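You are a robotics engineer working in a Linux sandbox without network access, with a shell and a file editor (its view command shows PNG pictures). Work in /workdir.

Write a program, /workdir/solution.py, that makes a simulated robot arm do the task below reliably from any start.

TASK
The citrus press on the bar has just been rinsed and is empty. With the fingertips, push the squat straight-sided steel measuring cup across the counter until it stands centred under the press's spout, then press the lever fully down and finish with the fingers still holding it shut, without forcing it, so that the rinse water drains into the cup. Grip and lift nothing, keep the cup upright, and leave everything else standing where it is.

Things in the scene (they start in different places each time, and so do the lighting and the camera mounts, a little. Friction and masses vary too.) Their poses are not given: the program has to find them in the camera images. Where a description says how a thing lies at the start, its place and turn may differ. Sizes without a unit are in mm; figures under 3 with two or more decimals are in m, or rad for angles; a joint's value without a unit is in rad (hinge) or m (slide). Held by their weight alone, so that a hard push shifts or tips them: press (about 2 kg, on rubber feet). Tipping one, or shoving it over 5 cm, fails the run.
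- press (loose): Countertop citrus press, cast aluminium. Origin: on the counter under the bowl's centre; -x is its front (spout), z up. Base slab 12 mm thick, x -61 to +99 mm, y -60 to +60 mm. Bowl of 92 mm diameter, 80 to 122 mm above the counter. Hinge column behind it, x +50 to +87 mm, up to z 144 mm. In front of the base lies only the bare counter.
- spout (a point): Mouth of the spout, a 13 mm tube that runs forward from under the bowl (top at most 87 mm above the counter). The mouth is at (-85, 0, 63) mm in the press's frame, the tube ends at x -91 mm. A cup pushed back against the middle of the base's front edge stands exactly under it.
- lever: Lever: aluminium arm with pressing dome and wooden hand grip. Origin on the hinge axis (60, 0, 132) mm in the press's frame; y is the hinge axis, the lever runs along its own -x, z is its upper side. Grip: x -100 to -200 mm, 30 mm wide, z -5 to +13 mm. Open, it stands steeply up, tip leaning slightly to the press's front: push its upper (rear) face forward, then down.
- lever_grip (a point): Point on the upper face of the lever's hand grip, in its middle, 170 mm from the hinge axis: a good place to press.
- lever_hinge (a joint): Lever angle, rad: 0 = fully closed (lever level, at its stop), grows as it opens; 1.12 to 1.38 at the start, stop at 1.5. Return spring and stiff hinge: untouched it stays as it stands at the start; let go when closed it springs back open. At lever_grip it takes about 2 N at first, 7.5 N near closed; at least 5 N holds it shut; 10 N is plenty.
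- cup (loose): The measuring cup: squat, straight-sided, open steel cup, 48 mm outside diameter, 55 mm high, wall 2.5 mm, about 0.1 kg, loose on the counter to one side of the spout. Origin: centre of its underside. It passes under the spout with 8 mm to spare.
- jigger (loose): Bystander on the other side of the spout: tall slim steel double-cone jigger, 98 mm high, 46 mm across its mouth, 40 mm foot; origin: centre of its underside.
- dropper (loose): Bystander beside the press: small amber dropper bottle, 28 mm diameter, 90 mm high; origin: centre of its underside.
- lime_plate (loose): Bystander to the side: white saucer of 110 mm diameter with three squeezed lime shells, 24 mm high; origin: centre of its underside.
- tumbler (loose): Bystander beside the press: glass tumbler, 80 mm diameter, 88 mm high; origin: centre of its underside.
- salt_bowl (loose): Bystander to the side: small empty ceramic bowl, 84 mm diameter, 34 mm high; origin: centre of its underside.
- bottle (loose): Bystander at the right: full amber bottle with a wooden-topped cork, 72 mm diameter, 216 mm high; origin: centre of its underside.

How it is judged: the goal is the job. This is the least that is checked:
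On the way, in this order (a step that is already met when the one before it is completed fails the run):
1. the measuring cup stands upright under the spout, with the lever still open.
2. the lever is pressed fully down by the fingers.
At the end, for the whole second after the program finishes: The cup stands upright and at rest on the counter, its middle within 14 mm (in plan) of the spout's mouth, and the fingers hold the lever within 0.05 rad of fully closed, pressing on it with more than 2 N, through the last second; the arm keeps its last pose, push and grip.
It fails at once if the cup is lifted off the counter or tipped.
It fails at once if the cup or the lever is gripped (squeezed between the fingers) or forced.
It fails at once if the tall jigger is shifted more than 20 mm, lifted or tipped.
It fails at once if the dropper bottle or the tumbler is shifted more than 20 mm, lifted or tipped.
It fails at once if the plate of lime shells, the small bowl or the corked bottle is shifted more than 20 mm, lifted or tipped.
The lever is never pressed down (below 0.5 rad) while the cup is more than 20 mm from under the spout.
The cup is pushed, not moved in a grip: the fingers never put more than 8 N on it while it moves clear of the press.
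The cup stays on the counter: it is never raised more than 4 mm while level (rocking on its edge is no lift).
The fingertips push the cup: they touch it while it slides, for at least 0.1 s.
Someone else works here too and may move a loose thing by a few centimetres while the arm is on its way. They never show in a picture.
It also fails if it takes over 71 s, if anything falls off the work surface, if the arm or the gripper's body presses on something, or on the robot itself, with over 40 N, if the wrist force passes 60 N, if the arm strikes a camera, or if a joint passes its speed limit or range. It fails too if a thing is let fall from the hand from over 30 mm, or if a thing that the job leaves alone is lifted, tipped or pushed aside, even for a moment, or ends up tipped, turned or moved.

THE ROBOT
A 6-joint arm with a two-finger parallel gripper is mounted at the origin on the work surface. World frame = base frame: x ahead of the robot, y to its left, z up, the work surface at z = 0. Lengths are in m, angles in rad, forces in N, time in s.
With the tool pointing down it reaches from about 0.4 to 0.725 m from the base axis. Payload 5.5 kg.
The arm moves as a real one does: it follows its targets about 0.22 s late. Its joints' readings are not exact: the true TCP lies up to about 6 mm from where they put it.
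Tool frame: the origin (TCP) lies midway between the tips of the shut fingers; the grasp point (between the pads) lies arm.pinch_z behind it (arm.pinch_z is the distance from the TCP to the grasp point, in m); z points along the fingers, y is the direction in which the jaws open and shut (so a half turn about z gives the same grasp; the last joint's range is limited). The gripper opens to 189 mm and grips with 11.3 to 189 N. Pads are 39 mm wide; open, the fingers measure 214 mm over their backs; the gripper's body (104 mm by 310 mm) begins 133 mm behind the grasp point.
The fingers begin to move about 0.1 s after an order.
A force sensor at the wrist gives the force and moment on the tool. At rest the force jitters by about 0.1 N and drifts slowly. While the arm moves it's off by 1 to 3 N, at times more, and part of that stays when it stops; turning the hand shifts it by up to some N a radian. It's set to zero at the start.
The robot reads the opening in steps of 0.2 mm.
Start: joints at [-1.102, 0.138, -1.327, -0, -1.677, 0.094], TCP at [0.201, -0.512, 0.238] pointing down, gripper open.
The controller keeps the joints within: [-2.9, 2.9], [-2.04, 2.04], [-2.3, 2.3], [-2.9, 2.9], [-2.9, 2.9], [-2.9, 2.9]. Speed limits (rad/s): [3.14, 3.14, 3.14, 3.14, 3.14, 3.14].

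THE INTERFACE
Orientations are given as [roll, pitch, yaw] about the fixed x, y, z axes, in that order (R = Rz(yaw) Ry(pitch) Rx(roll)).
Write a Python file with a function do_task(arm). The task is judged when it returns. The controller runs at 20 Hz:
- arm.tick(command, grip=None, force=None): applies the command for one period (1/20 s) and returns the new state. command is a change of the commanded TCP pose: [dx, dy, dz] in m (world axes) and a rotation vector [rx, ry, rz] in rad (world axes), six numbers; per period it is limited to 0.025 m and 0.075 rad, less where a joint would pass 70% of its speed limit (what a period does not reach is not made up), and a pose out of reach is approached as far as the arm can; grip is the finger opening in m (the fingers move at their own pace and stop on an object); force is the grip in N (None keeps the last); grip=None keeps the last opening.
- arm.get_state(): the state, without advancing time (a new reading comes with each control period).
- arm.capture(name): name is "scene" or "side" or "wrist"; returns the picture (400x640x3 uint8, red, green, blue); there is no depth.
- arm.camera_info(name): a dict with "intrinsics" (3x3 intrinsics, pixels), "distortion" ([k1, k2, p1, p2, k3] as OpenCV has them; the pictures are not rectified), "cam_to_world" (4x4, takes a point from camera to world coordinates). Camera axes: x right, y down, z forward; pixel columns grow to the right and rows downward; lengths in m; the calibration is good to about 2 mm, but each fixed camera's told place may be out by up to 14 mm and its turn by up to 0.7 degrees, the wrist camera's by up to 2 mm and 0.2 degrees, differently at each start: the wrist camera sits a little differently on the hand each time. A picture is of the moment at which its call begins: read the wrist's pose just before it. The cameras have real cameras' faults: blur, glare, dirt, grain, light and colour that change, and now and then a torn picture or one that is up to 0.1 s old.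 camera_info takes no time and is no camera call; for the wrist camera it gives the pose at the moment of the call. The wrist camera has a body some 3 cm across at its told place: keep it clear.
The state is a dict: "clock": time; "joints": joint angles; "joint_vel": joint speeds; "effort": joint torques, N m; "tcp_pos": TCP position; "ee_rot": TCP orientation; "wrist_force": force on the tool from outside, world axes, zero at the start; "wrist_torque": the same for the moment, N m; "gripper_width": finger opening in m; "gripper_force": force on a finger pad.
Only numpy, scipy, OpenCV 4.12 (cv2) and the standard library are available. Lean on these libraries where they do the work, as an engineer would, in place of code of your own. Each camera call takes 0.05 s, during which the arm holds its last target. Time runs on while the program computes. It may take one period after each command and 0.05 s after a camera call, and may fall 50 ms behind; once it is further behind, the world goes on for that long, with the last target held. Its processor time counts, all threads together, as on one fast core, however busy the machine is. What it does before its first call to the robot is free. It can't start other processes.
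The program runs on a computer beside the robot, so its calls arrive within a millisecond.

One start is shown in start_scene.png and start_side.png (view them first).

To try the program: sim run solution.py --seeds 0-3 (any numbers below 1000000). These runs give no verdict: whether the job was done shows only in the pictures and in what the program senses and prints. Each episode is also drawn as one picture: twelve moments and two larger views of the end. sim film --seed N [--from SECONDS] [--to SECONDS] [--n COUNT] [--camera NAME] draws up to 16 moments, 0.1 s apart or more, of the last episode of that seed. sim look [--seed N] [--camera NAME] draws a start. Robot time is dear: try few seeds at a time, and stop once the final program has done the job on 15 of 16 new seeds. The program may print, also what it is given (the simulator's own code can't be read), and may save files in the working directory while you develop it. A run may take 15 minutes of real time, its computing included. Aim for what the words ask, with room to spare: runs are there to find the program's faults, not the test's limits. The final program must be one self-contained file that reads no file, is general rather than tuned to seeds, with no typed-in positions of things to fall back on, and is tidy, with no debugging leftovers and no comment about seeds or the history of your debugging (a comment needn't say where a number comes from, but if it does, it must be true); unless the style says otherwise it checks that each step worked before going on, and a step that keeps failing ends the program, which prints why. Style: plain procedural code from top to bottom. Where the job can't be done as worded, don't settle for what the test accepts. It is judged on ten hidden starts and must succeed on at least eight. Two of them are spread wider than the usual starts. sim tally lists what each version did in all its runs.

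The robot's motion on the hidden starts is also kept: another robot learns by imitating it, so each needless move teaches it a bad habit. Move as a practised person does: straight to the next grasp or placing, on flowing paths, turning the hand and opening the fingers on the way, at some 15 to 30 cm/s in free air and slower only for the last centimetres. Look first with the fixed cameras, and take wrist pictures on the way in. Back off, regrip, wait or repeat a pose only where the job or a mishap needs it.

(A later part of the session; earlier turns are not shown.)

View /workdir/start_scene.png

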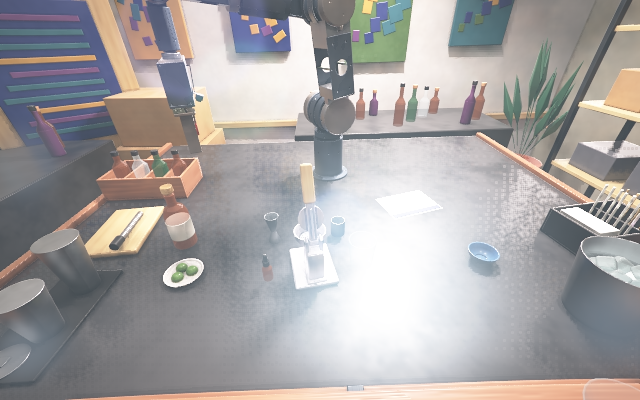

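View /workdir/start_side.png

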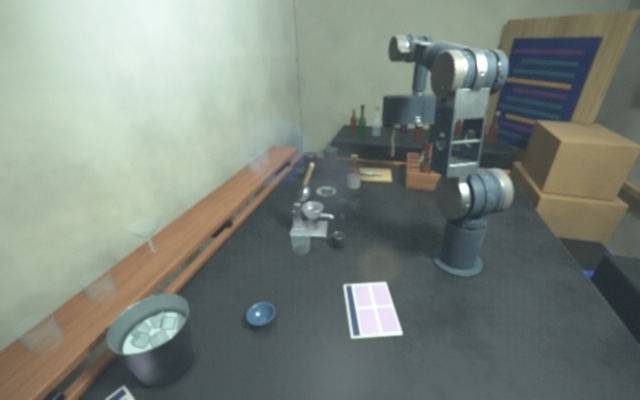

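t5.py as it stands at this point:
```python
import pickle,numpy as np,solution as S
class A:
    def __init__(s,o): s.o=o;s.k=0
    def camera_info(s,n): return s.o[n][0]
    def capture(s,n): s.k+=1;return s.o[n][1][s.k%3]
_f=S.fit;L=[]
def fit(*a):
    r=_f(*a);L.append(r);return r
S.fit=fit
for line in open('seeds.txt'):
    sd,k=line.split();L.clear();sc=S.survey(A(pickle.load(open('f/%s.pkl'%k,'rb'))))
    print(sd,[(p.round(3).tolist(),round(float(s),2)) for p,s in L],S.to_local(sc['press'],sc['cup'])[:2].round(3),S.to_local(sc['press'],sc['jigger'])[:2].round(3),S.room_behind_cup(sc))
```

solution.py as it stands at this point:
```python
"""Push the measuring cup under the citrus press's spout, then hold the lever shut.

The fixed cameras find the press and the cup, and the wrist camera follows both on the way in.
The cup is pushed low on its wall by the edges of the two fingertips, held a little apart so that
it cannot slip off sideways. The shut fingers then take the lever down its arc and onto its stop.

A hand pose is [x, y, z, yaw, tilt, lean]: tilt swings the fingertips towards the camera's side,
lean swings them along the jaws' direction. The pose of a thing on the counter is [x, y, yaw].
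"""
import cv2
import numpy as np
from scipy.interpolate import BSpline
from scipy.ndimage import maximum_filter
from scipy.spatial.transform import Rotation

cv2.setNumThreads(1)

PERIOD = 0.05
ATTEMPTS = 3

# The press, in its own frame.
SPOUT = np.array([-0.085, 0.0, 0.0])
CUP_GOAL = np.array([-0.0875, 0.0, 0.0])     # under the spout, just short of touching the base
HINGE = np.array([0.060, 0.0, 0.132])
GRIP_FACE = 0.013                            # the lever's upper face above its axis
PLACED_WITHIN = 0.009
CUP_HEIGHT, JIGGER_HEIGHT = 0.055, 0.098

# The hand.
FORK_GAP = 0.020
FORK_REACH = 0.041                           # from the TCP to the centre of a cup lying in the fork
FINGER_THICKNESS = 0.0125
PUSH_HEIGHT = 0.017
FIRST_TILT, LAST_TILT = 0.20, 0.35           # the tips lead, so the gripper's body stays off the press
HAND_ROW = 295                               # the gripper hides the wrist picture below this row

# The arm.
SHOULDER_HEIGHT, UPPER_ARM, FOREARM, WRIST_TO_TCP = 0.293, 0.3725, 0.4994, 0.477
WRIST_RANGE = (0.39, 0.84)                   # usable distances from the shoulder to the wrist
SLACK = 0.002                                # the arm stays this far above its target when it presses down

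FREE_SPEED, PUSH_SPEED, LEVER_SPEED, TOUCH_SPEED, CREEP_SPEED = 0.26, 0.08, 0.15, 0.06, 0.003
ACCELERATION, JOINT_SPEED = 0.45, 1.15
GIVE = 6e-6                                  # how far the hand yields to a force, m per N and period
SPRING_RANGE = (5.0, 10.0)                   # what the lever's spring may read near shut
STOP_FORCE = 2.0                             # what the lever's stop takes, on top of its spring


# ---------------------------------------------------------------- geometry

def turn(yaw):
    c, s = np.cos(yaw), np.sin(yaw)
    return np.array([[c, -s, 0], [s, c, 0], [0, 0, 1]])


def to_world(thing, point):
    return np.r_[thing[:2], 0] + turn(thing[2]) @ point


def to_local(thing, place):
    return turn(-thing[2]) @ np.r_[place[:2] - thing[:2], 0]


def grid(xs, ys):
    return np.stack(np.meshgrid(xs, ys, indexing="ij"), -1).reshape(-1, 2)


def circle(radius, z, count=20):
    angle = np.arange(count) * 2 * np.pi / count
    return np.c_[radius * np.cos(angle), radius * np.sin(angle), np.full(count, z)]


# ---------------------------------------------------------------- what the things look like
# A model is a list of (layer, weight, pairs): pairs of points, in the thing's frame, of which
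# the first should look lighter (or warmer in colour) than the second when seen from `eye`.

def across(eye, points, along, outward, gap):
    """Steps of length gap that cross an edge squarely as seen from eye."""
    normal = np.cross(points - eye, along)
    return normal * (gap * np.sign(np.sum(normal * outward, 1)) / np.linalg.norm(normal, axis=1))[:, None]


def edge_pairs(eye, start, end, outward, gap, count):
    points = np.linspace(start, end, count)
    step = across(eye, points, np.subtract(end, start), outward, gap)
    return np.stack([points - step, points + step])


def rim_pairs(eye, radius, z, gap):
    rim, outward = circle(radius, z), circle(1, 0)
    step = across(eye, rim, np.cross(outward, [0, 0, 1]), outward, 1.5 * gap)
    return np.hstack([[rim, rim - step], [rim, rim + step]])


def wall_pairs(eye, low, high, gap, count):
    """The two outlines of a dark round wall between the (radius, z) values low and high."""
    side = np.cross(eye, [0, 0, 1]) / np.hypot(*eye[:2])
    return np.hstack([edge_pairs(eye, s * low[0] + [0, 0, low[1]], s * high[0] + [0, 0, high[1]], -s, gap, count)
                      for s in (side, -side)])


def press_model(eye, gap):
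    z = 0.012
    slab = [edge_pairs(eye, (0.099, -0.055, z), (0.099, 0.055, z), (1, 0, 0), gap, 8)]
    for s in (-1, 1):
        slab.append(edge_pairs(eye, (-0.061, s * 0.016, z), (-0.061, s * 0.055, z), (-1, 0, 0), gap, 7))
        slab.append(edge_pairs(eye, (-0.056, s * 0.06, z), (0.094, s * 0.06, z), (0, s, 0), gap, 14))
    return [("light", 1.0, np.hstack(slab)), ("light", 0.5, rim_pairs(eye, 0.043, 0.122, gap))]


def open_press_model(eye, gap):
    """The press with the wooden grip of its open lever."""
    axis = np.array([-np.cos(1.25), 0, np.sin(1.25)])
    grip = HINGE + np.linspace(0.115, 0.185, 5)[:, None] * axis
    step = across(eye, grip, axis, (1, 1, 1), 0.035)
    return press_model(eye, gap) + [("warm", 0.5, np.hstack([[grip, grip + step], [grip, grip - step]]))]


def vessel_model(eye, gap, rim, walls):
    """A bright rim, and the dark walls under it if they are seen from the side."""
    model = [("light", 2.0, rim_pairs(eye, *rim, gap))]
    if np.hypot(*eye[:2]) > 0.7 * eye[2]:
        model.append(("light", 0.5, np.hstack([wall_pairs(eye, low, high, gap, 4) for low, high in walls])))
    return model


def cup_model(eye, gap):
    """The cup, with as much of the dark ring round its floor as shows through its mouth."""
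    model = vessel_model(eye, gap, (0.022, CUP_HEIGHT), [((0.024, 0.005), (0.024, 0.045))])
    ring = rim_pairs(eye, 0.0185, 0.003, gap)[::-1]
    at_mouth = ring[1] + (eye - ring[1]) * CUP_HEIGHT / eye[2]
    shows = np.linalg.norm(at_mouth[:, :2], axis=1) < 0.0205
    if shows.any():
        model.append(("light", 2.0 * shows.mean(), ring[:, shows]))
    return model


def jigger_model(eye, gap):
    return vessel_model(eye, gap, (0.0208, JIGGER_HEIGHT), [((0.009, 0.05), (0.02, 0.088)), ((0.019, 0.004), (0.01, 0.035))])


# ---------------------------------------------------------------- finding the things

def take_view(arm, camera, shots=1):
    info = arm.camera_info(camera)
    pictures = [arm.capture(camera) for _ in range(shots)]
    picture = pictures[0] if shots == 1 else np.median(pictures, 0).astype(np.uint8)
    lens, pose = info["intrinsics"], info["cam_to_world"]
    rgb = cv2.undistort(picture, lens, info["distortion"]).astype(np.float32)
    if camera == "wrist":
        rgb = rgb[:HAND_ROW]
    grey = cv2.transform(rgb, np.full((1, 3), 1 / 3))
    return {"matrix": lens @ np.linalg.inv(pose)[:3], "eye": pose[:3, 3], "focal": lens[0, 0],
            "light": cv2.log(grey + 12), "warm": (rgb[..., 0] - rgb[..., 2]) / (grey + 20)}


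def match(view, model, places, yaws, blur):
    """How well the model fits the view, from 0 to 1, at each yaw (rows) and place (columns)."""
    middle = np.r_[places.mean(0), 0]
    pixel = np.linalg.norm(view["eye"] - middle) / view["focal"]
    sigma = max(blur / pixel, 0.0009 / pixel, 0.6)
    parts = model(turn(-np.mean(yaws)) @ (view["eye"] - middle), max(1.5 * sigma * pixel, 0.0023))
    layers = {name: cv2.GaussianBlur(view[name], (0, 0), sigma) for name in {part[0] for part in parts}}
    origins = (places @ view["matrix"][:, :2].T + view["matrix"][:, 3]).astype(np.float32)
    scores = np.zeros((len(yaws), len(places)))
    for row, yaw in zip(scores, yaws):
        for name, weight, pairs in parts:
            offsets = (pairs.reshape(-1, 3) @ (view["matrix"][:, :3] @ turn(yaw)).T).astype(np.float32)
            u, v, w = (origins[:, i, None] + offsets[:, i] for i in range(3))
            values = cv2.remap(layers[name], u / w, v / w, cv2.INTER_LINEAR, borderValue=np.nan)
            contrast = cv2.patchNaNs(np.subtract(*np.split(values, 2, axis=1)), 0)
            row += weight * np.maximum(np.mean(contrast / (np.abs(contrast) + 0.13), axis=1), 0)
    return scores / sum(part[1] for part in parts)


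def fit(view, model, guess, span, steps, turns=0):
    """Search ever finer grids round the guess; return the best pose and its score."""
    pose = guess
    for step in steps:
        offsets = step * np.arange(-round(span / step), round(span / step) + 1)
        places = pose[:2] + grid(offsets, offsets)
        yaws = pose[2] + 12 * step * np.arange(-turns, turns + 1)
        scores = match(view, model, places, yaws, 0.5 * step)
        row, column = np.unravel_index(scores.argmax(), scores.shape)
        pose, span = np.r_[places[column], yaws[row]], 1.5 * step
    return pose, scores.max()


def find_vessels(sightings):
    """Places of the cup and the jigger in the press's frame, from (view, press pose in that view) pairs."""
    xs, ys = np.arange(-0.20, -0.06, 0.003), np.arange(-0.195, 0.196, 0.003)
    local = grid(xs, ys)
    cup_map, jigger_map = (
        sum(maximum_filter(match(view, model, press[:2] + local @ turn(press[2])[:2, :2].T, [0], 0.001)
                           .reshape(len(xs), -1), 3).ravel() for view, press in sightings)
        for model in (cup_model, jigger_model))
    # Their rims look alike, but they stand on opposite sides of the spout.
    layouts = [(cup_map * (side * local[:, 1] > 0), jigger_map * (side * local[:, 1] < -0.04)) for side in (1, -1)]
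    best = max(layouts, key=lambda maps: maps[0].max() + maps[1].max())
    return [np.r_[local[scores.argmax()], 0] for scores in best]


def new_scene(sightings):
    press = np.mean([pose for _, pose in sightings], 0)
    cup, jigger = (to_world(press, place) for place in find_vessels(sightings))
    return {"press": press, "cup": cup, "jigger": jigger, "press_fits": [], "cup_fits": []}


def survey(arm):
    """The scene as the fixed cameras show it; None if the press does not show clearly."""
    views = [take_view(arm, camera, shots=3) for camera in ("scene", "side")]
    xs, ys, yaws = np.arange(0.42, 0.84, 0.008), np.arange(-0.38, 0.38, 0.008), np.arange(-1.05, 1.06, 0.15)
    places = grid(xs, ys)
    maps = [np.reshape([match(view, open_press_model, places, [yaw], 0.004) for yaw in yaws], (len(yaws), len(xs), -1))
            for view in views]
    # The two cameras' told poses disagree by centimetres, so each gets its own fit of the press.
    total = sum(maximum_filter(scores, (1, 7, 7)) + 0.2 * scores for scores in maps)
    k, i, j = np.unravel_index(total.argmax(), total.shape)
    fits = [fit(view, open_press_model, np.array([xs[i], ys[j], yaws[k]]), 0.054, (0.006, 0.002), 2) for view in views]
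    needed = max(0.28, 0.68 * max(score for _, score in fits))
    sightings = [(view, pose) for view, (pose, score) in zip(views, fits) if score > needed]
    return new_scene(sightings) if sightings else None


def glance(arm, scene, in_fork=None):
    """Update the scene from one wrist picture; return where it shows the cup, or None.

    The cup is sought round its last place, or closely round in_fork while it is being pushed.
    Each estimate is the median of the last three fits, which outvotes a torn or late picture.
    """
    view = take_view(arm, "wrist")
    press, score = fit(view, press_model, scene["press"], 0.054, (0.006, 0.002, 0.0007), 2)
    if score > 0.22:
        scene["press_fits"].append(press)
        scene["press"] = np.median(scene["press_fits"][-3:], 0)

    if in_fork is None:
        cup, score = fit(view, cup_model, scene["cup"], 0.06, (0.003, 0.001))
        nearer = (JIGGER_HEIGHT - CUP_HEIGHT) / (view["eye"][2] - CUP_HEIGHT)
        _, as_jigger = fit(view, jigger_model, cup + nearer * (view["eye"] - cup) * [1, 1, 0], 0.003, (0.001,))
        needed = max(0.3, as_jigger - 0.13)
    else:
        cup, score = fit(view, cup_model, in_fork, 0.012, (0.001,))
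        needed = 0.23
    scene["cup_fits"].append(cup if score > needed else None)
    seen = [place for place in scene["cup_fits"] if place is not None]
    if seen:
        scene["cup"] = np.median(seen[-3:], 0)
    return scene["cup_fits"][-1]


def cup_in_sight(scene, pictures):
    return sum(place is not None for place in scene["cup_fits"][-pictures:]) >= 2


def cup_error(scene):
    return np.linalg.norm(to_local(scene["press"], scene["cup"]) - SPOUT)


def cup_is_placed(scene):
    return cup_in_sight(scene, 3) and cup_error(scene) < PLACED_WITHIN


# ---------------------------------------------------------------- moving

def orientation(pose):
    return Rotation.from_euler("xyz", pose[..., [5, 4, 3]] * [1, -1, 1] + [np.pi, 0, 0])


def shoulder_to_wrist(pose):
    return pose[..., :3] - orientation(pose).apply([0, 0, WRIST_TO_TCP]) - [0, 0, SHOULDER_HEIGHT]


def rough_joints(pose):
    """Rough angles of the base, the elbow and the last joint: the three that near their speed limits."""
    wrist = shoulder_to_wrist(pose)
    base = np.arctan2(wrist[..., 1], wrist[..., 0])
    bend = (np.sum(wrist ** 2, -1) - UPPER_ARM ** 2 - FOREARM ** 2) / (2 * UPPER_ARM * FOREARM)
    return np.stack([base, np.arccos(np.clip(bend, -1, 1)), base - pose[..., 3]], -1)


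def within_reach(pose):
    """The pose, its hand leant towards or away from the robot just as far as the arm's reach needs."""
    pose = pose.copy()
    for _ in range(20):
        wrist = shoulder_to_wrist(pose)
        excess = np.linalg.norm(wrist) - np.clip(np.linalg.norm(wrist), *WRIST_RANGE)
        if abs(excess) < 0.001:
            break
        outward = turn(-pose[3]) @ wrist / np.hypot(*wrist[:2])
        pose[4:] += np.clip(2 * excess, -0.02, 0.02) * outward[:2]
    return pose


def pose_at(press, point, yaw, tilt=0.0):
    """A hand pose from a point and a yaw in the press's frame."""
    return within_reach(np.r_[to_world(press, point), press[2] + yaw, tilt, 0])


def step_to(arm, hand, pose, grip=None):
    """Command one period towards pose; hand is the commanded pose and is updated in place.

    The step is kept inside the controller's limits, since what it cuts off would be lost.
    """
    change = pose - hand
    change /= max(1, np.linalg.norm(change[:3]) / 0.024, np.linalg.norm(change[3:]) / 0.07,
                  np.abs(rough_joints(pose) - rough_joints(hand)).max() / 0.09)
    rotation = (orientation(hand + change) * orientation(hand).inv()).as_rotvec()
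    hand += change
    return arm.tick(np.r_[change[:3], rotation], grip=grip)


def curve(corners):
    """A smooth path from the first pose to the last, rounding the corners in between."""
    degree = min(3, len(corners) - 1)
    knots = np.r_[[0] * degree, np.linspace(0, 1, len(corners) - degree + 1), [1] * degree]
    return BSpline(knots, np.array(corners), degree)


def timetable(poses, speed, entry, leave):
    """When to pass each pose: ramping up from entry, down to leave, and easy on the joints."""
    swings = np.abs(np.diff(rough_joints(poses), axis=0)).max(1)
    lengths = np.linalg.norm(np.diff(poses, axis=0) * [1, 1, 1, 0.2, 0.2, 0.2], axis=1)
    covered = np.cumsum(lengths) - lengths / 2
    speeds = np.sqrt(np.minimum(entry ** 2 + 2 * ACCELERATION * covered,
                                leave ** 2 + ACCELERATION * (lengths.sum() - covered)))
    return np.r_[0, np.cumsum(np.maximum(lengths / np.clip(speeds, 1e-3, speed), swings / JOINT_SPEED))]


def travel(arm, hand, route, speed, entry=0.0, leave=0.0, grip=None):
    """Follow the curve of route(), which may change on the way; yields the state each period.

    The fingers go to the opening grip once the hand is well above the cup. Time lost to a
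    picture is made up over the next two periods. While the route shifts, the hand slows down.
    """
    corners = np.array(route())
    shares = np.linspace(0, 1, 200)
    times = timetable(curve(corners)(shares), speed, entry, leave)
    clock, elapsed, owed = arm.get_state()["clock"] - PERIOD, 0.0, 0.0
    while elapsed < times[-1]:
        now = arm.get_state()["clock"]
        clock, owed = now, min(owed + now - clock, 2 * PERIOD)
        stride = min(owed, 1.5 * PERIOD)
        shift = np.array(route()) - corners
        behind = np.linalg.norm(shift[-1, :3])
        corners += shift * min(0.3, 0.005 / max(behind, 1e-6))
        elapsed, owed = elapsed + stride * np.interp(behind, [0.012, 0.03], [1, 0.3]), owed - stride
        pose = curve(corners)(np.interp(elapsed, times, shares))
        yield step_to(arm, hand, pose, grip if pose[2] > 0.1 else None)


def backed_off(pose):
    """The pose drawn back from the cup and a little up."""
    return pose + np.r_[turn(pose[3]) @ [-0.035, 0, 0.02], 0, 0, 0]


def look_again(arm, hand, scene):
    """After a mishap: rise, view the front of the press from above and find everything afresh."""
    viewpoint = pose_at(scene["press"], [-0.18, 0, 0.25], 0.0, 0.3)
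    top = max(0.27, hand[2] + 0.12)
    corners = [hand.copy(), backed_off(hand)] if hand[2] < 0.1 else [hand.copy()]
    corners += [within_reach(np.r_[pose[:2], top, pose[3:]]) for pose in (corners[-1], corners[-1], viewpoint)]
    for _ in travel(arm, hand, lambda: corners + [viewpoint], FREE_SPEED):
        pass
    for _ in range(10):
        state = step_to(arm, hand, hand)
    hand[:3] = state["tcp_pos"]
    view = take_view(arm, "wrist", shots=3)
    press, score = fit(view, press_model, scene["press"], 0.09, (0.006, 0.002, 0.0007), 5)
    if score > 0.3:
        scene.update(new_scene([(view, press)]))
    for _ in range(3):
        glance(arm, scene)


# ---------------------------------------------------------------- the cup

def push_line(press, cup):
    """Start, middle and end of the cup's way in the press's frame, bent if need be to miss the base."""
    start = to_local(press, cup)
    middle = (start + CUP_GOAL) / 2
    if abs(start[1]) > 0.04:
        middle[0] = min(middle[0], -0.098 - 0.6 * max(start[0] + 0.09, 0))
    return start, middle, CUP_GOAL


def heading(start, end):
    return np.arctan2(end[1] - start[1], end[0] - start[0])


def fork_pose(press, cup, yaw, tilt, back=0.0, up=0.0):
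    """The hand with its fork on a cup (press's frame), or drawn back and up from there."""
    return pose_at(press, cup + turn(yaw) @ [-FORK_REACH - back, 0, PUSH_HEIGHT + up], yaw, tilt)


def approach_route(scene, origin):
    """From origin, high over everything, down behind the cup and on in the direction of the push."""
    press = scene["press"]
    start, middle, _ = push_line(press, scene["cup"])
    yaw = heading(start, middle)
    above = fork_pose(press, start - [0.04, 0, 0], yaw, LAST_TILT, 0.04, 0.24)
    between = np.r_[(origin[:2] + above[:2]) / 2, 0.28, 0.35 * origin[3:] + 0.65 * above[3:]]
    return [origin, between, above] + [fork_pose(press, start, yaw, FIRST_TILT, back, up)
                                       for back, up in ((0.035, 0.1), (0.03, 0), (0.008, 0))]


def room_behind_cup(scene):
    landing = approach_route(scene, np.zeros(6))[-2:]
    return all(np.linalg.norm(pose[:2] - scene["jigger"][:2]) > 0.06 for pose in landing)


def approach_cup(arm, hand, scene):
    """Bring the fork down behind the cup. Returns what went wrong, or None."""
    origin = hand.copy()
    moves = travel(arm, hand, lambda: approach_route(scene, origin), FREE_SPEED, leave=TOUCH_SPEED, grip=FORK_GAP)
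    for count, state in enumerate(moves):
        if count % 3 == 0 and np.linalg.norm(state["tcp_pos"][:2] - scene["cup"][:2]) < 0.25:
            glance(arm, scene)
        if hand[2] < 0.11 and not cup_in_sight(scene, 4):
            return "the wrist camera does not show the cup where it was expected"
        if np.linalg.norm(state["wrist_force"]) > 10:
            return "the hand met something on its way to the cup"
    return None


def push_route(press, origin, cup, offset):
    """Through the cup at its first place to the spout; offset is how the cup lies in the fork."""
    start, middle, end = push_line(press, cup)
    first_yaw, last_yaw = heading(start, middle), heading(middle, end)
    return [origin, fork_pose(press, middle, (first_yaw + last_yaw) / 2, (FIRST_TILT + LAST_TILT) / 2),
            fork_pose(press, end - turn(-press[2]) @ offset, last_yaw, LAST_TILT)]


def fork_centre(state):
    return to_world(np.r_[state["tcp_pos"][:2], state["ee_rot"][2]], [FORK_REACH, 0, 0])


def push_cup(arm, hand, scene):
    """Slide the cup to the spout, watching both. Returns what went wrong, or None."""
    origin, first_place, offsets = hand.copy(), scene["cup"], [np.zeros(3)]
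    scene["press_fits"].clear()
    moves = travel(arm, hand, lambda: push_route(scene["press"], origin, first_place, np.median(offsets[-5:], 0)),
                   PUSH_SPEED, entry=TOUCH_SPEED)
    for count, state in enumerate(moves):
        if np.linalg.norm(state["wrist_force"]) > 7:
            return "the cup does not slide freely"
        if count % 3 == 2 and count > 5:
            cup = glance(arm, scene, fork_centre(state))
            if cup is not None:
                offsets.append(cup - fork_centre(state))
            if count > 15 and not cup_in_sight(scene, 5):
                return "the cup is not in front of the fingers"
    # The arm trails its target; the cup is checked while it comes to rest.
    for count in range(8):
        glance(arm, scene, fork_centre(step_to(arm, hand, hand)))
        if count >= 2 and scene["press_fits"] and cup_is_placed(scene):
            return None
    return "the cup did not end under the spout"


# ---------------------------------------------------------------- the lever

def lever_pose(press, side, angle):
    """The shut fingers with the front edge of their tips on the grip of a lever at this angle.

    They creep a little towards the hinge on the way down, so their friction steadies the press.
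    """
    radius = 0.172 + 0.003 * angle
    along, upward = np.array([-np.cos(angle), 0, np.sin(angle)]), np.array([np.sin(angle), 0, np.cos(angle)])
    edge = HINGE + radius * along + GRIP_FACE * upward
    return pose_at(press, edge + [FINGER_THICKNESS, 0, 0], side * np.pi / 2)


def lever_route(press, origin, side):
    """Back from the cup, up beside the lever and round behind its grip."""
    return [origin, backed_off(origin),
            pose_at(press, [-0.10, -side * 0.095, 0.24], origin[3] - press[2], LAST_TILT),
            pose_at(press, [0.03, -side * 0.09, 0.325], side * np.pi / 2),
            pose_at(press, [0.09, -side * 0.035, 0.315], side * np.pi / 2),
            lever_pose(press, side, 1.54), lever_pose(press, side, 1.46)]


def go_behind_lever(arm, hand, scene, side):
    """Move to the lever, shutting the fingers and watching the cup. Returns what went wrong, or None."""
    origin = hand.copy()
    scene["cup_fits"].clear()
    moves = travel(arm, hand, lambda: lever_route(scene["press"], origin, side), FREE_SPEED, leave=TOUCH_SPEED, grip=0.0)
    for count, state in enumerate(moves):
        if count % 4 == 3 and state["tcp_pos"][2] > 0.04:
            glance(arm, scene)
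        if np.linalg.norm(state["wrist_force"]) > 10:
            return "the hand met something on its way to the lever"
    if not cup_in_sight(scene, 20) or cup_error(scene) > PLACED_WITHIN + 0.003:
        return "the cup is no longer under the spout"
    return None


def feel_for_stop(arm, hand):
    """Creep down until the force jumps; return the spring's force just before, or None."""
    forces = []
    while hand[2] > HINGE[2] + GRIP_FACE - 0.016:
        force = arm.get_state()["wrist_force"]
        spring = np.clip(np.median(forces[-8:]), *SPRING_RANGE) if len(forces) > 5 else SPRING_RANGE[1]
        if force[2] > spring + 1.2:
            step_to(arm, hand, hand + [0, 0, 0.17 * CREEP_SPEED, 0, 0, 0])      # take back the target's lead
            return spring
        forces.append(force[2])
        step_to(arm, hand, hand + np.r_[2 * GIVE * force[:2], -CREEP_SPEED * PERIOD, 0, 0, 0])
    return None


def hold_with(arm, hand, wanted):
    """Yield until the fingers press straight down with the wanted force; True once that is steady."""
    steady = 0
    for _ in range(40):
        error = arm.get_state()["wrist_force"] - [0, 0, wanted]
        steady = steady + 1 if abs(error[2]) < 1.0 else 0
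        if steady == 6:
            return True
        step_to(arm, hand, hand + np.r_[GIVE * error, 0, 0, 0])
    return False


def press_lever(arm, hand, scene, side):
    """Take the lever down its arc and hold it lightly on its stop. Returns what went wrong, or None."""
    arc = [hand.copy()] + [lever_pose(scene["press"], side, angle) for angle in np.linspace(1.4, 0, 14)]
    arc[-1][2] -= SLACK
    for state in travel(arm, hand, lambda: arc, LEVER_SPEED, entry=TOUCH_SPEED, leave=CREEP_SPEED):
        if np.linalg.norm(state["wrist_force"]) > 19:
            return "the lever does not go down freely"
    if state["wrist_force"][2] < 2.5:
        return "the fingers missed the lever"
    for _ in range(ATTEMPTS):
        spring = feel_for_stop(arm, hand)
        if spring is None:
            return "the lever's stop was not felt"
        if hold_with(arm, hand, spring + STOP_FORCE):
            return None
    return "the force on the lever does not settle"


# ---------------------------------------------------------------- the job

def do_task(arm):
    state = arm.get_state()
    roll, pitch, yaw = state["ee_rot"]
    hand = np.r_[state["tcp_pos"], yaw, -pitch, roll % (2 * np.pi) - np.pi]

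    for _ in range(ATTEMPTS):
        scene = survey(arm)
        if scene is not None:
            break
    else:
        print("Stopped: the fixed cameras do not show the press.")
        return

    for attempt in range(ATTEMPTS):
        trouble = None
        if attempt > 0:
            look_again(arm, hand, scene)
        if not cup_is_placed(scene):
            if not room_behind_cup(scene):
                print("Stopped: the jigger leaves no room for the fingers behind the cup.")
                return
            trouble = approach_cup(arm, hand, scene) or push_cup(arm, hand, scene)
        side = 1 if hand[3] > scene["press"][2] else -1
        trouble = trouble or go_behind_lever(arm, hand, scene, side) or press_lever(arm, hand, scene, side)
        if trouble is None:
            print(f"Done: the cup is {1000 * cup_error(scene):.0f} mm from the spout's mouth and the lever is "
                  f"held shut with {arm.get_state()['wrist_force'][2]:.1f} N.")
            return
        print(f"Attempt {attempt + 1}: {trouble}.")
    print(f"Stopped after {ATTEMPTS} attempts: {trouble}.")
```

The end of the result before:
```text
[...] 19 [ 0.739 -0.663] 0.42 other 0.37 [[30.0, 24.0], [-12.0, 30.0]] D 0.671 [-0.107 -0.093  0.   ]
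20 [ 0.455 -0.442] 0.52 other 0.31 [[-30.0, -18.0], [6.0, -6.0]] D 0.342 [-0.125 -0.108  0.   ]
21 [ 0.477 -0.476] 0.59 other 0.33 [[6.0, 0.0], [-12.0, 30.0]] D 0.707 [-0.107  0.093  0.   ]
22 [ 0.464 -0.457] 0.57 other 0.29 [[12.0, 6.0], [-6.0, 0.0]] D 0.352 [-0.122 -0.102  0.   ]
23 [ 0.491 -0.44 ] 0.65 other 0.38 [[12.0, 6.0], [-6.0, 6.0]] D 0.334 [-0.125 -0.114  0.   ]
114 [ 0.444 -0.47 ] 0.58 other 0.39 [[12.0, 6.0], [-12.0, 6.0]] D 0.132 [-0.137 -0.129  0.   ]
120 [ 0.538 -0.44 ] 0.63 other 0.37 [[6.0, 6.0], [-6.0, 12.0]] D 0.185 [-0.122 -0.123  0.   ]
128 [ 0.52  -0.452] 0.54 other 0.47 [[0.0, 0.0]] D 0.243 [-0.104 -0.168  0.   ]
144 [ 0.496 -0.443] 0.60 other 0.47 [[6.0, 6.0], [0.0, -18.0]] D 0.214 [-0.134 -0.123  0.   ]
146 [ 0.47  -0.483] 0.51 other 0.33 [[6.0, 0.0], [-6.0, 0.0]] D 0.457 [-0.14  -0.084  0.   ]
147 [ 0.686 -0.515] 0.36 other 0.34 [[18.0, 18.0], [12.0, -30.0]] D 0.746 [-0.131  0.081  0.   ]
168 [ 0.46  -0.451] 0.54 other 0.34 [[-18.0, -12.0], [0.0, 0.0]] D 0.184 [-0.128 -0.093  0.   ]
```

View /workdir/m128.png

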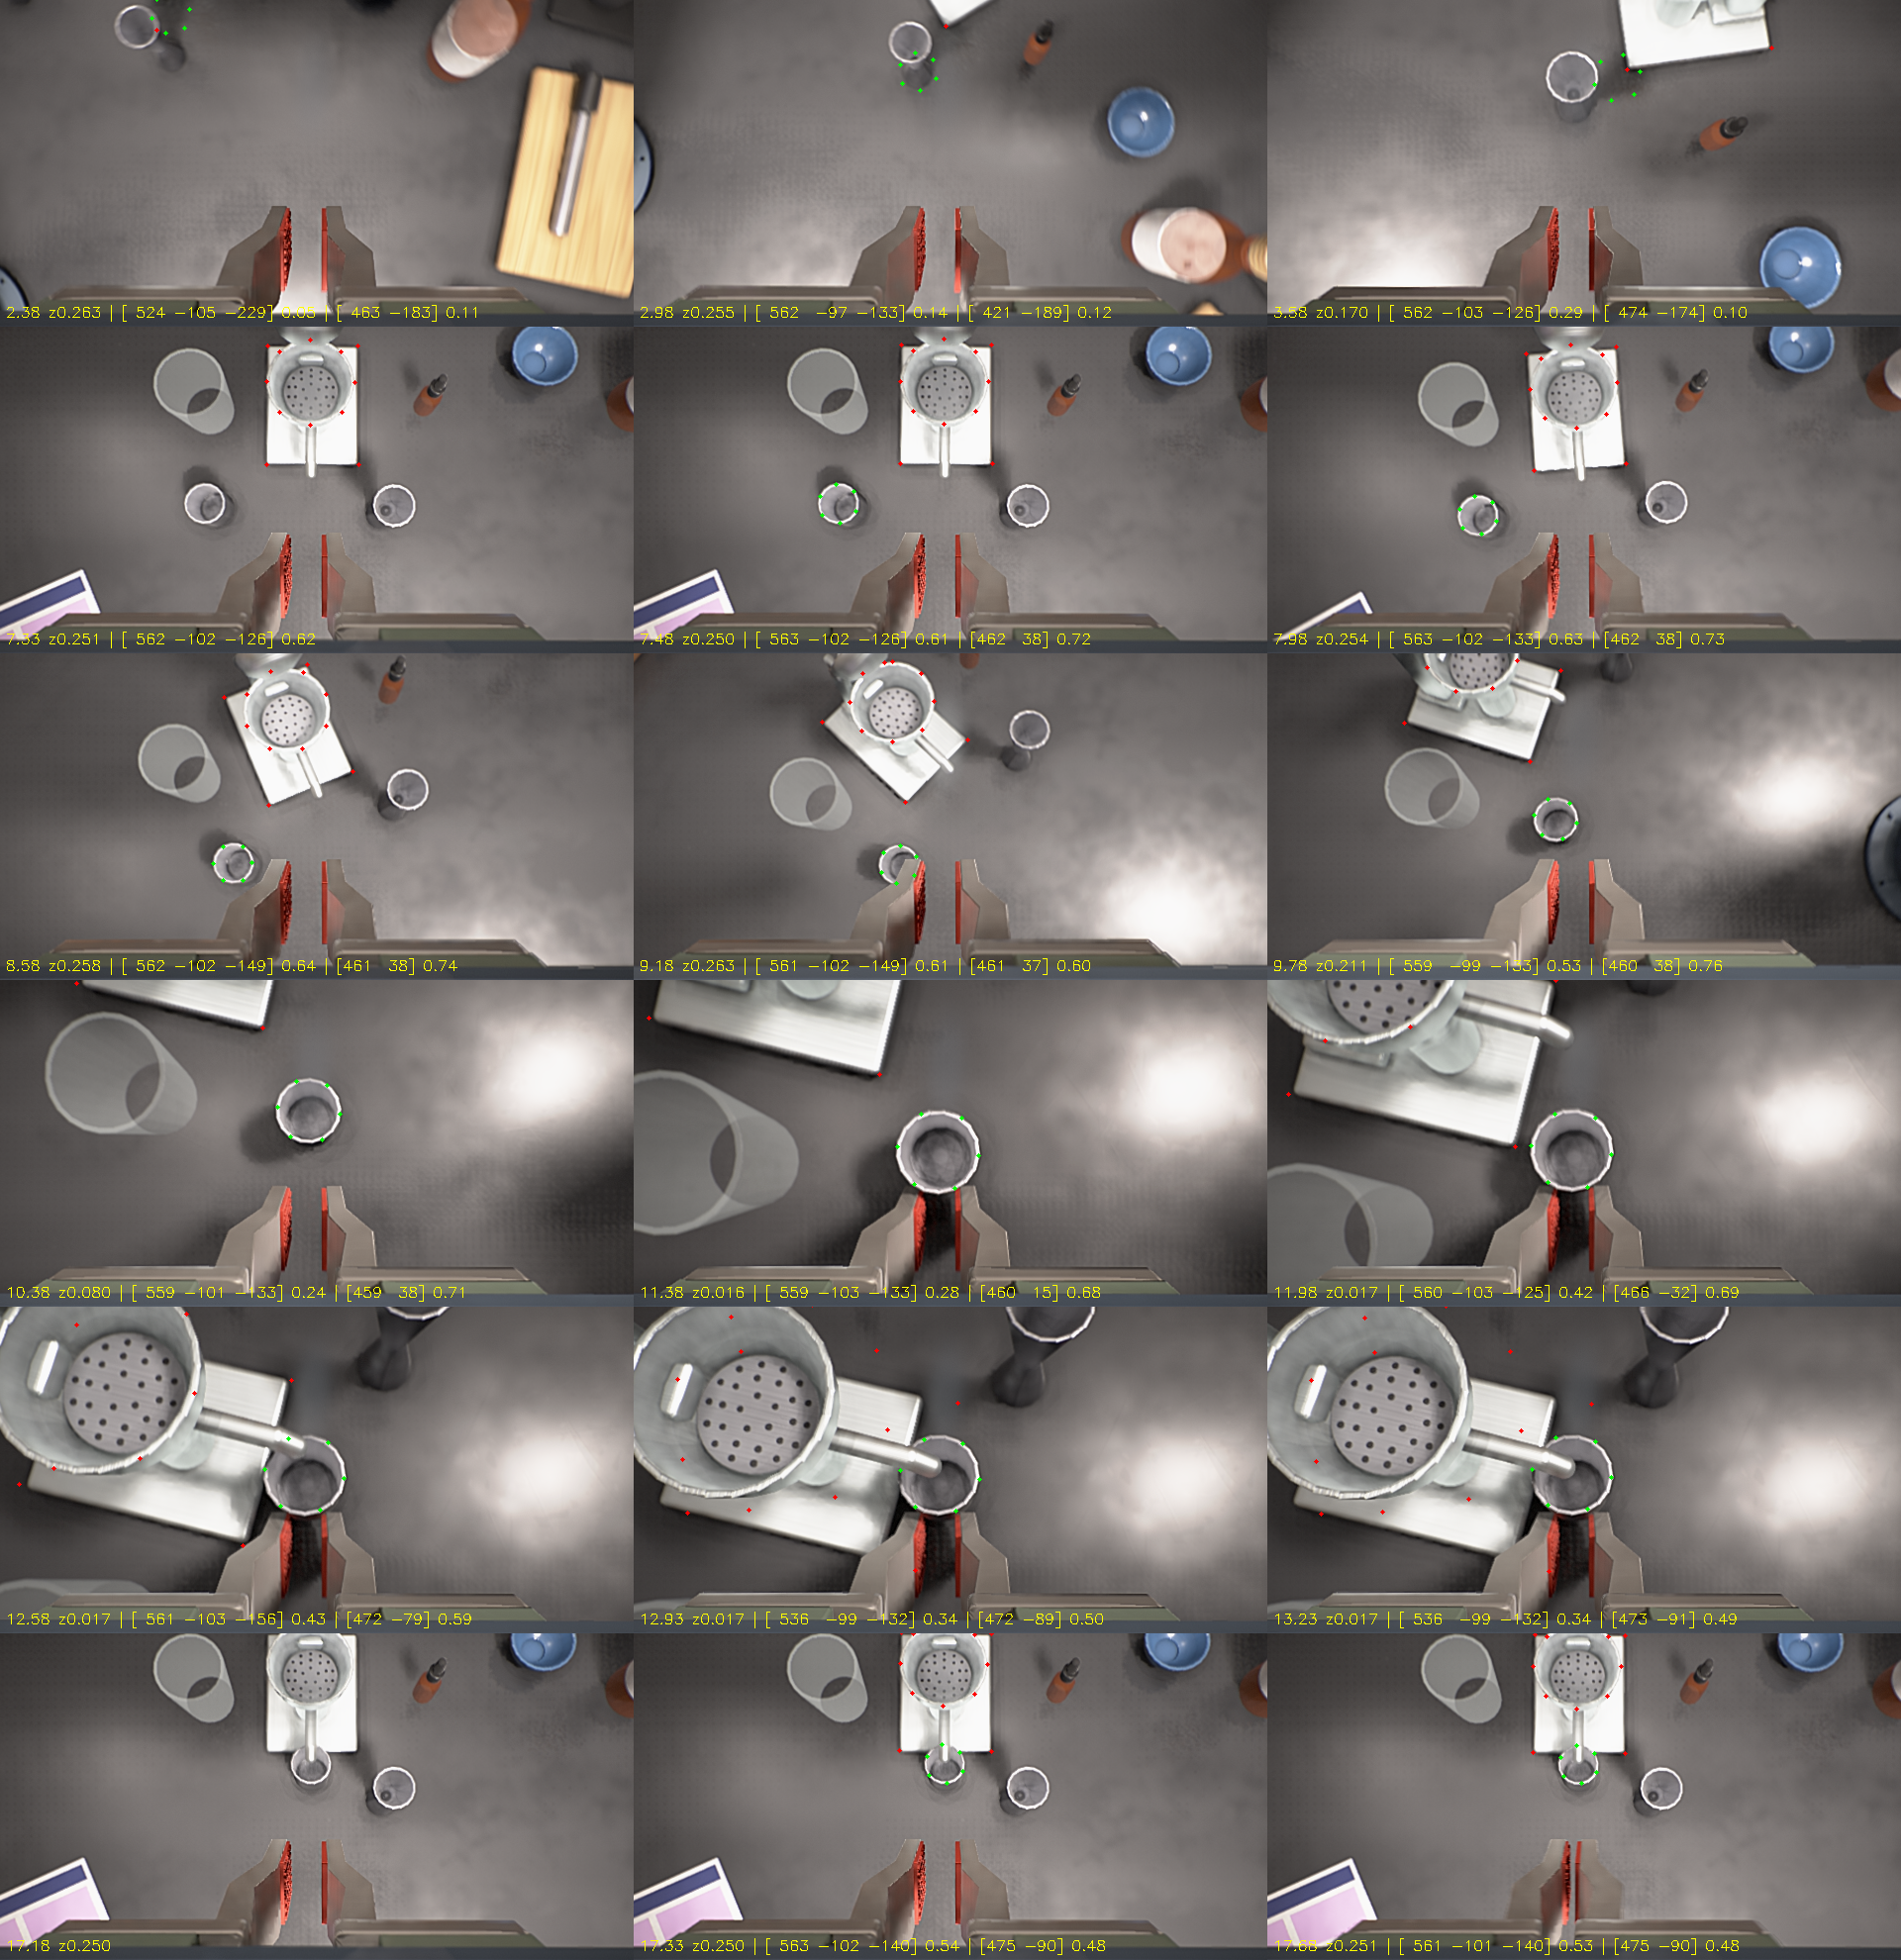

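```bash
cd /workdir; cat > t9.py <<'E'
exec(open('t3.py').read().split('D=[]')[0])
D=[]
for sd in (5,6,8,9,128,146):
    log,pics,F=pickle.load(open('r/s%d.pkl'%sd,'rb'));P=[x for x in F if x[1]=='press_model' and x[4]>.33];m=np.median([x[3] for x in P],0)
    D.append(([S.take_view(A(*pics[x[0]][1:3]),'wrist') for x in P[::3]],m))
src=inspect.getsource(S.press_model)
for ins,r in((0,.043),(.001,.043),(.002,.043),(.003,.043),(.002,.042),(.002,.044)):
    exec(src.replace('0.099','(.099-%f)'%ins).replace('0.061','(.061-%f)'%ins).replace('0.06,','(.06-%f),'%ins).replace('0.043',str(r)),S.__dict__)
    R=[[S.fit(v,S.press_model,m,.008,(.002,.0007),2) for v in V] for V,m in D]
    print(ins,r,np.round([np.mean([s for _,s in x]) for x in R],2),'yaw sd',np.round([np.std([p[2] for p,_ in x]) for x in R],3))
E
python3 t9.py
python3 - <<'E'
s=open('/workdir/solution.py').read()
def rep(a,b):
    global s
    assert s.count(a)==1,a
    s=s.replace(a,b)
rep('import cv2\n','from itertools import product\n\nimport cv2\n')
rep('''# ---------------------------------------------------------------- finding the things''','''def bottle_model(eye, gap):
    """The bottle's amber neck and white label."""
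    neck = np.linspace((0, 0, 0.125), (0, 0, 0.21), 6)
    return [("warm", 1.0, bar_pairs(eye, neck, 0.04)),
            ("light", 1.0, wall_pairs(eye, (0.036, 0.04), (0.036, 0.085), gap, 5)[::-1])]


# ---------------------------------------------------------------- finding the things''')
rep('''def press_model(''','''def bar_pairs(eye, axis, gap):
    """Points along a bar's axis, each with the background on both sides."""
    step = across(eye, axis, axis[-1] - axis[0], (1, 1, 1), gap)
    return np.hstack([[axis, axis + step], [axis, axis - step]])


def press_model(''')
rep('''    axis = np.array([-np.cos(1.25), 0, np.sin(1.25)])
    grip = HINGE + np.linspace(0.115, 0.185, 5)[:, None] * axis
    step = across(eye, grip, axis, (1, 1, 1), 0.035)
    return press_model(eye, gap) + [("warm", 0.5, np.hstack([[grip, grip + step], [grip, grip - step]]))]
''','''    grip = np.linspace(on_lever(1.25, 0.115), on_lever(1.25, 0.185), 5)
    return press_model(eye, gap) + [("warm", 0.5, bar_pairs(eye, grip, 0.035))]
''')
rep('''def grid(''','''def on_lever(angle, radius, height=0.0):
    """A point of the lever, radius from its hinge and height above its axis, in the press's frame."""
    c, s = np.cos(angle), np.sin(angle)
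    return HINGE + [height * s - radius * c, 0, radius * s + height * c]


def grid(''')
rep('''    radius = 0.172 + 0.003 * angle
    along, upward = np.array([-np.cos(angle), 0, np.sin(angle)]), np.array([np.sin(angle), 0, np.cos(angle)])
    edge = HINGE + radius * along + GRIP_FACE * upward
''','''    edge = on_lever(angle, 0.172 + 0.003 * angle, GRIP_FACE)
''')
rep('''def new_scene(''','''def find_bottle(sightings):
    """Where the tall bottle stands, as an offset from the press; it is somewhere to the press's right."""
    xs, ys = np.arange(-0.3, 0.15, 0.006), np.arange(-0.8, -0.12, 0.006)
    offsets, total = grid(xs, ys), 0
    for view, press in sightings:
        scores = match(view, bottle_model, press[:2] + offsets, [0], 0.004)[0]
        scores *= np.linalg.norm(press[:2] + offsets, axis=1) < 0.85
        total += maximum_filter(scores.reshape(len(xs), -1), 3).ravel() + 0.3 * scores
    return np.r_[offsets[total.argmax()], 0]


def new_scene(''')
rep("    return new_scene(sightings) if sightings else None","    return {**new_scene(sightings), \"to_bottle\": find_bottle(sightings)} if sightings else None")
rep('''    press, score = fit(view, press_model, scene["press"], 0.054, (0.006, 0.002, 0.0007), 2)
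''','''    press, score = max(fit(view, press_model, scene["press"], 0.054, (0.006, 0.002, 0.0007), 2),
                       fit(view, press_model, scene["press"], 0.006, (0.002, 0.0007), 2), key=lambda found: found[1])
''')
rep('''def pose_at(press, point, yaw, tilt=0.0):''','''def pose_at(press, point, yaw, tilt=0.0, lean=0.0):''')
rep("press[2] + yaw, tilt, 0])","press[2] + yaw, tilt, lean])")
rep("behind = np.linalg.norm(shift[-1, :3])","behind = np.linalg.norm(shift[-1] * [1, 1, 1, 0.1, 0.1, 0.1])")
rep('''FIRST_TILT, LAST_TILT = 0.20, 0.35           # the tips lead, so the gripper's body stays off the press
''','''LAST_TILT = 0.35                             # the tips lead, so the gripper's body stays off the press
HAND_BOXES = np.array([                      # middle and half size in the tool's frame
    [0, 0, -0.020, 0.020, 0.023, 0.020],     # fingertips
    [0, 0, -0.090, 0.025, 0.035, 0.050],     # fingers
    [0, 0, -0.135, 0.040, 0.110, 0.012],     # their slides
    [0, 0, -0.205, 0.052, 0.155, 0.060],     # body
    [0.084, 0.010, -0.244, 0.016, 0.016, 0.016]])    # camera

# Ways to start the push, the plainest first: (tilt, lean, swerve of the first heading, run-up).
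POSTURES = sorted(product((0.2, 0.1, 0.0), (0, 0.15, -0.15, 0.3, -0.3), (0, 0.25, -0.25, 0.5, -0.5), (0.03, 0.014)),
                  key=lambda p: -2 * p[0] + 2 * abs(p[1]) + abs(p[2]) - 10 * p[3])
''')
rep("PUSH_HEIGHT = 0.017","PUSH_HEIGHT = 0.016")
a=s.index("def push_line");b=s.index("def fork_centre")
s=s[:a]+'''def heading(start, end):
    return np.arctan2(end[1] - start[1], end[0] - start[0])


def push_line(press, cup, swerve):
    """Start and middle of the cup's way in the press's frame, bent if need be to miss the base."""
    start = to_local(press, cup)
    middle = start + turn(swerve) @ (CUP_GOAL - start) / 2
    if abs(start[1]) > 0.04:
        middle[0] = min(middle[0], -0.098 - 0.6 * max(start[0] + 0.09, 0))
    return start, middle


def fork_pose(press, cup, yaw, tilt, lean, back=0.0, up=0.0):
    """The hand with its fork on a cup (press's frame), or drawn back and up from there."""
    return pose_at(press, cup + turn(yaw) @ [-FORK_REACH - back, 0, PUSH_HEIGHT + up], yaw, tilt, lean)


def approach_route(press, cup, posture, origin):
    """From origin, high over everything, down behind the cup and on in the direction of the push."""
    tilt, lean, swerve, run_up = posture
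    start, middle = push_line(press, cup, swerve)
    yaw = heading(start, middle)
    above = fork_pose(press, start - [0.04, 0, 0], yaw, tilt + 0.15, lean, run_up + 0.01, 0.24)
    between = np.r_[(origin[:2] + above[:2]) / 2, 0.28, 0.35 * origin[3:] + 0.65 * above[3:]]
    return [origin, between, above] + [fork_pose(press, start, yaw, tilt, lean, back, up)
                                       for back, up in ((run_up, 0.12), (run_up, 0), (0.008, 0))]


def push_route(press, cup, posture, origin, offset):
    """Through the cup at its first place to the spout; offset is how the cup lies in the fork."""
    tilt, lean, swerve, _ = posture
    start, middle = push_line(press, cup, swerve)
    first_yaw, last_yaw = heading(start, middle), heading(middle, CUP_GOAL)
    return [origin, fork_pose(press, middle, (first_yaw + last_yaw) / 2, (tilt + LAST_TILT) / 2, lean / 2),
            fork_pose(press, CUP_GOAL - turn(-press[2]) @ offset, last_yaw, LAST_TILT, 0.0)]


def obstacles(scene):
    """The tall things as balls, one per row: centre, radius and the room wanted round it."""
    press = scene["press"]
    parts = [(point, 0.012) for point in circle(0.046, 0.122, 12)]
    for angle in (1.12, 1.38):
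        parts += [(on_lever(angle, 0.06), 0.048)] + [(on_lever(angle, r), 0.026) for r in np.linspace(0.1, 0.19, 4)]
    balls = [np.r_[to_world(press, point), radius, 0.008] for point, radius in parts]
    balls += [np.r_[scene["jigger"][:2], z, 0.028, 0.015] for z in (0.02, 0.055, 0.09)]
    balls += [np.r_[press[:2] + scene["to_bottle"][:2], z, radius, 0.045]
              for z, radius in ((0.04, 0.036), (0.1, 0.036), (0.15, 0.02), (0.18, 0.018), (0.205, 0.019))]
    return np.array(balls)


def room(poses, balls):
    """The least share of the wanted room that the hand leaves at these poses; negative if it hits."""
    local = (balls[:, :3] - poses[:, None, :3]) @ orientation(poses).as_matrix()
    outside = np.maximum(np.abs(local[:, :, None] - HAND_BOXES[:, :3]) - HAND_BOXES[:, 3:], 0)
    return np.min((np.linalg.norm(outside, axis=3).min(2) - balls[:, 3]) / balls[:, 4])


def choose_posture(scene, origin):
    """The plainest posture with room to spare, else the roomiest; None if all would hit something."""
    press, cup, balls = scene["press"], scene["cup"], obstacles(scene)
    best, best_room = None, 0.0
    for posture in POSTURES:
        if posture[2] and abs(heading(*push_line(press, cup, posture[2]))) > 1.7:
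            continue                         # would swing the fingers among the things beside the press
        approach = approach_route(press, cup, posture, origin)
        share = room(curve(approach)(np.linspace(0.4, 1, 16)), balls)
        if share > best_room:
            push = push_route(press, cup, posture, approach[-1], np.zeros(3))
            share = min(share, room(curve(push)(np.linspace(0, 1, 8)), balls))
        if share > best_room:
            best, best_room = posture, share + 0.02
        if best_room > 1:
            break
    return best


def approach_cup(arm, hand, scene):
    """Bring the fork down behind the cup. Returns what went wrong, or None."""
    origin, planned_for = hand.copy(), scene["cup"][:2] - scene["press"][:2]
    moves = travel(arm, hand, lambda: approach_route(scene["press"], scene["cup"], scene["posture"], origin),
                   FREE_SPEED, leave=TOUCH_SPEED, grip=FORK_GAP)
    for count, state in enumerate(moves):
        if count % 3 == 0 and np.linalg.norm(state["tcp_pos"][:2] - scene["cup"][:2]) < 0.25:
            glance(arm, scene)
        layout = scene["cup"][:2] - scene["press"][:2]
        if len(scene["press_fits"]) > 1 and np.linalg.norm(layout - planned_for) > 0.018:
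            scene["posture"], planned_for = choose_posture(scene, origin), layout
            if scene["posture"] is None:
                return "there is no room for the hand behind the cup"
        if hand[2] < 0.11 and not cup_in_sight(scene, 4):
            return "the wrist camera does not show the cup where it was expected"
        if np.linalg.norm(state["wrist_force"]) > 10:
            return "the hand met something on its way to the cup"
    return None


'''+s[b:]
rep('''    moves = travel(arm, hand, lambda: push_route(scene["press"], origin, first_place, np.median(offsets[-5:], 0)),
                   PUSH_SPEED, entry=TOUCH_SPEED)
    for count, state in enumerate(moves):
''','''
    def route():
        return push_route(scene["press"], first_place, scene["posture"], origin, np.median(offsets[-5:], 0))

    for count, state in enumerate(travel(arm, hand, route, PUSH_SPEED, entry=TOUCH_SPEED)):
''')
rep('''            if not room_behind_cup(scene):
                print("Stopped: the jigger leaves no room for the fingers behind the cup.")''','''            scene["posture"] = choose_posture(scene, hand)
            if scene["posture"] is None:
                print("Stopped: the bottle, the jigger or the press leaves no room for the hand behind the cup.")''')
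open('/workdir/solution.py','w').write(s)
E
cat > t5.py <<'E'
import pickle,numpy as np,solution as S,time
class A:
    def __init__(s,o): s.o=o;s.k=0
    def camera_info(s,n): return s.o[n][0]
    def capture(s,n): s.k+=1;return s.o[n][1][s.k%3]
_f=S.fit;L=[]
def fit(*a):
    r=_f(*a);L.append(r);return r
S.fit=fit
O=np.array([.201,-.512,.238,-1.196,0,0])
for line in open('seeds.txt'):
    sd,k=line.split();L.clear();sc=S.survey(A(pickle.load(open('f/%s.pkl'%k,'rb'))))
    t=time.process_time();p=S.choose_posture(sc,O);t=time.process_time()-t;r=None
    if p:
        a=S.approach_route(sc['press'],sc['cup'],p,O);P=np.vstack([S.curve(a)(np.linspace(0,1,80)),S.curve(S.push_route(sc['press'],sc['cup'],p,a[-1],np.zeros(3)))(np.linspace(0,1,20))]);B=S.obstacles(sc)
        r=np.round([S.room(P,B[-5:])*45,S.room(P,B[:-8])*8+8])
    print(sd,[round(float(s),2) for p,s in L],S.to_local(sc['press'],sc['cup'])[:2].round(3),(sc['press']+sc['to_bottle'])[:2].round(2),p,r,'%.3fs'%t)
E
python3 t5.py
```

```text
0 0.043 [0.56 0.48 0.51 0.45 0.53 0.48] yaw sd [0.01  0.015 0.009 0.006 0.01  0.004]
0.001 0.043 [0.59 0.49 0.53 0.47 0.55 0.5 ] yaw sd [0.013 0.009 0.012 0.008 0.012 0.007]
0.002 0.043 [0.59 0.48 0.53 0.48 0.54 0.51] yaw sd [0.011 0.006 0.011 0.008 0.012 0.01 ]
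0.003 0.043 [0.57 0.46 0.5  0.48 0.52 0.49] yaw sd [0.011 0.007 0.006 0.014 0.01  0.008]
0.002 0.042 [0.59 0.48 0.53 0.46 0.54 0.49] yaw sd [0.016 0.009 0.012 0.012 0.01  0.006]
0.002 0.044 [0.56 0.46 0.5  0.47 0.52 0.5 ] yaw sd [0.012 0.008 0.008 0.01  0.015 0.009]
0 [0.54, 0.45] [-0.11   0.108] [ 0.51 -0.5 ] (0.2, 0, 0, 0.03) [208.  26.] 0.002s
1 [0.49, 0.56] [-0.14  -0.099] [ 0.51 -0.46] (0.2, 0, 0, 0.03) [154.  43.] 0.001s
2 [0.6, 0.45] [-0.119 -0.105] [ 0.53 -0.45] (0.2, 0, 0, 0.03) [190.  31.] 0.001s
3 [0.29, 0.48] [-0.128  0.099] [ 0.44 -0.46] (0.2, 0, 0, 0.03) [171.  36.] 0.001s
4 [0.49, 0.43] [-0.134  0.12 ] [ 0.51 -0.48] (0.2, 0, 0, 0.03) [206.  35.] 0.001s
5 [0.61, 0.46] [-0.128  0.093] [ 0.46 -0.51] (0.2, 0, 0, 0.03) [181.  38.] 0.001s
6 [0.52, 0.47] [-0.14  -0.129] [ 0.5  -0.52] (0.2, 0, 0, 0.03) [206.  36.] 0.001s
7 [0.62, 0.56] [-0.128 -0.12 ] [ 0.48 -0.46] (0.2, 0, 0, 0.03) [179.  33.] 0.001s
8 [0.48, 0.48] [-0.128  0.099] [ 0.48 -0.53] (0.2, 0, 0, 0.03) [196.  36.] 0.001s
9 [0.6, 0.54] [-0.125 -0.111] [ 0.52 -0.48] (0.2, 0, 0, 0.03) [112.  33.] 0.001s
10 [0.49, 0.46] [-0.14   0.111] [ 0.5  -0.41] (0.2, 0, 0, 0.03) [186.  40.] 0.001s
11 [0.54, 0.49] [-0.104  0.081] [ 0.45 -0.47] (0.2, 0, 0, 0.03) [175.  29.] 0.001s
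12 [0.57, 0.63] [-0.11  -0.129] [ 0.54 -0.44] (0.2, 0, 0, 0.03) [143.  24.] 0.001s
13 [0.51, 0.49] [-0.11   0.105] [ 0.5  -0.49] (0.2, 0, 0, 0.03) [197.  26.] 0.002s
14 [0.56, 0.55] [-0.122 -0.102] [ 0.54 -0.46] (0.2, 0, 0, 0.03) [51. 33.] 0.001s
15 [0.56, 0.47] [-0.134  0.117] [ 0.52 -0.52] (0.2, 0, 0, 0.03) [219.  36.] 0.001s
16 [0.55, 0.53] [-0.113 -0.123] [ 0.53 -0.47] (0.2, 0, 0, 0.03) [177.  26.] 0.001s
17 [0.66, 0.52] [-0.143 -0.12 ] [ 0.47 -0.5 ] (0.2, 0, 0, 0.03) [127.  39.] 0.001s
18 [0.55, 0.42] [-0.137 -0.108] [ 0.5  -0.44] (0.2, 0, 0, 0.03) [208.  39.] 0.001s
19 [0.53, 0.53] [-0.107 -0.093] [ 0.45 -0.52] (0.2, 0, 0, 0.03) [180.  27.] 0.001s
20 [0.54, 0.58] [-0.125 -0.108] [ 0.46 -0.44] (0.2, 0, 0, 0.03) [122.  33.] 0.001s
21 [0.48, 0.56] [-0.107  0.093] [ 0.48 -0.48] (0.2, 0, 0, 0.03) [193.  27.] 0.001s
22 [0.38, 0.52] [-0.122 -0.102] [ 0.46 -0.46] (0.2, 0, 0, 0.03) [137.  33.] 0.001s
23 [0.54, 0.53] [-0.125 -0.114] [ 0.49 -0.44] (0.2, 0, 0, 0.03) [99. 32.] 0.001s
114 [0.6, 0.48] [-0.137 -0.129] [ 0.44 -0.47] (0.0, -0.3, 0.25, 0.014) [ 1. 50.] 0.048s
120 [0.52, 0.51] [-0.122 -0.123] [ 0.54 -0.44] (0.0, -0.3, 0, 0.03) [24. 30.] 0.054s
128 [0.34, 0.51] [-0.104 -0.168] [ 0.52 -0.45] (0.1, 0, 0, 0.03) [48. 19.] 0.003s
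144 [0.56, 0.48] [-0.134 -0.123] [ 0.5  -0.44] (0.2, -0.15, 0.25, 0.03) [45. 50.] 0.011s
146 [0.32, 0.33] [-0.14  -0.084] [ 0.47 -0.48] (0.2, 0, 0, 0.03) [173.  48.] 0.001s
147 [0.55, 0.61] [-0.131  0.081] [ 0.65 -0.4 ] (0.2, 0, 0, 0.03) [314.  43.] 0.001s
168 [0.35, 0.5] [-0.128 -0.093] [ 0.46 -0.45] (0.0, 0, 0.25, 0.014) [27. 54.] 0.065s
```

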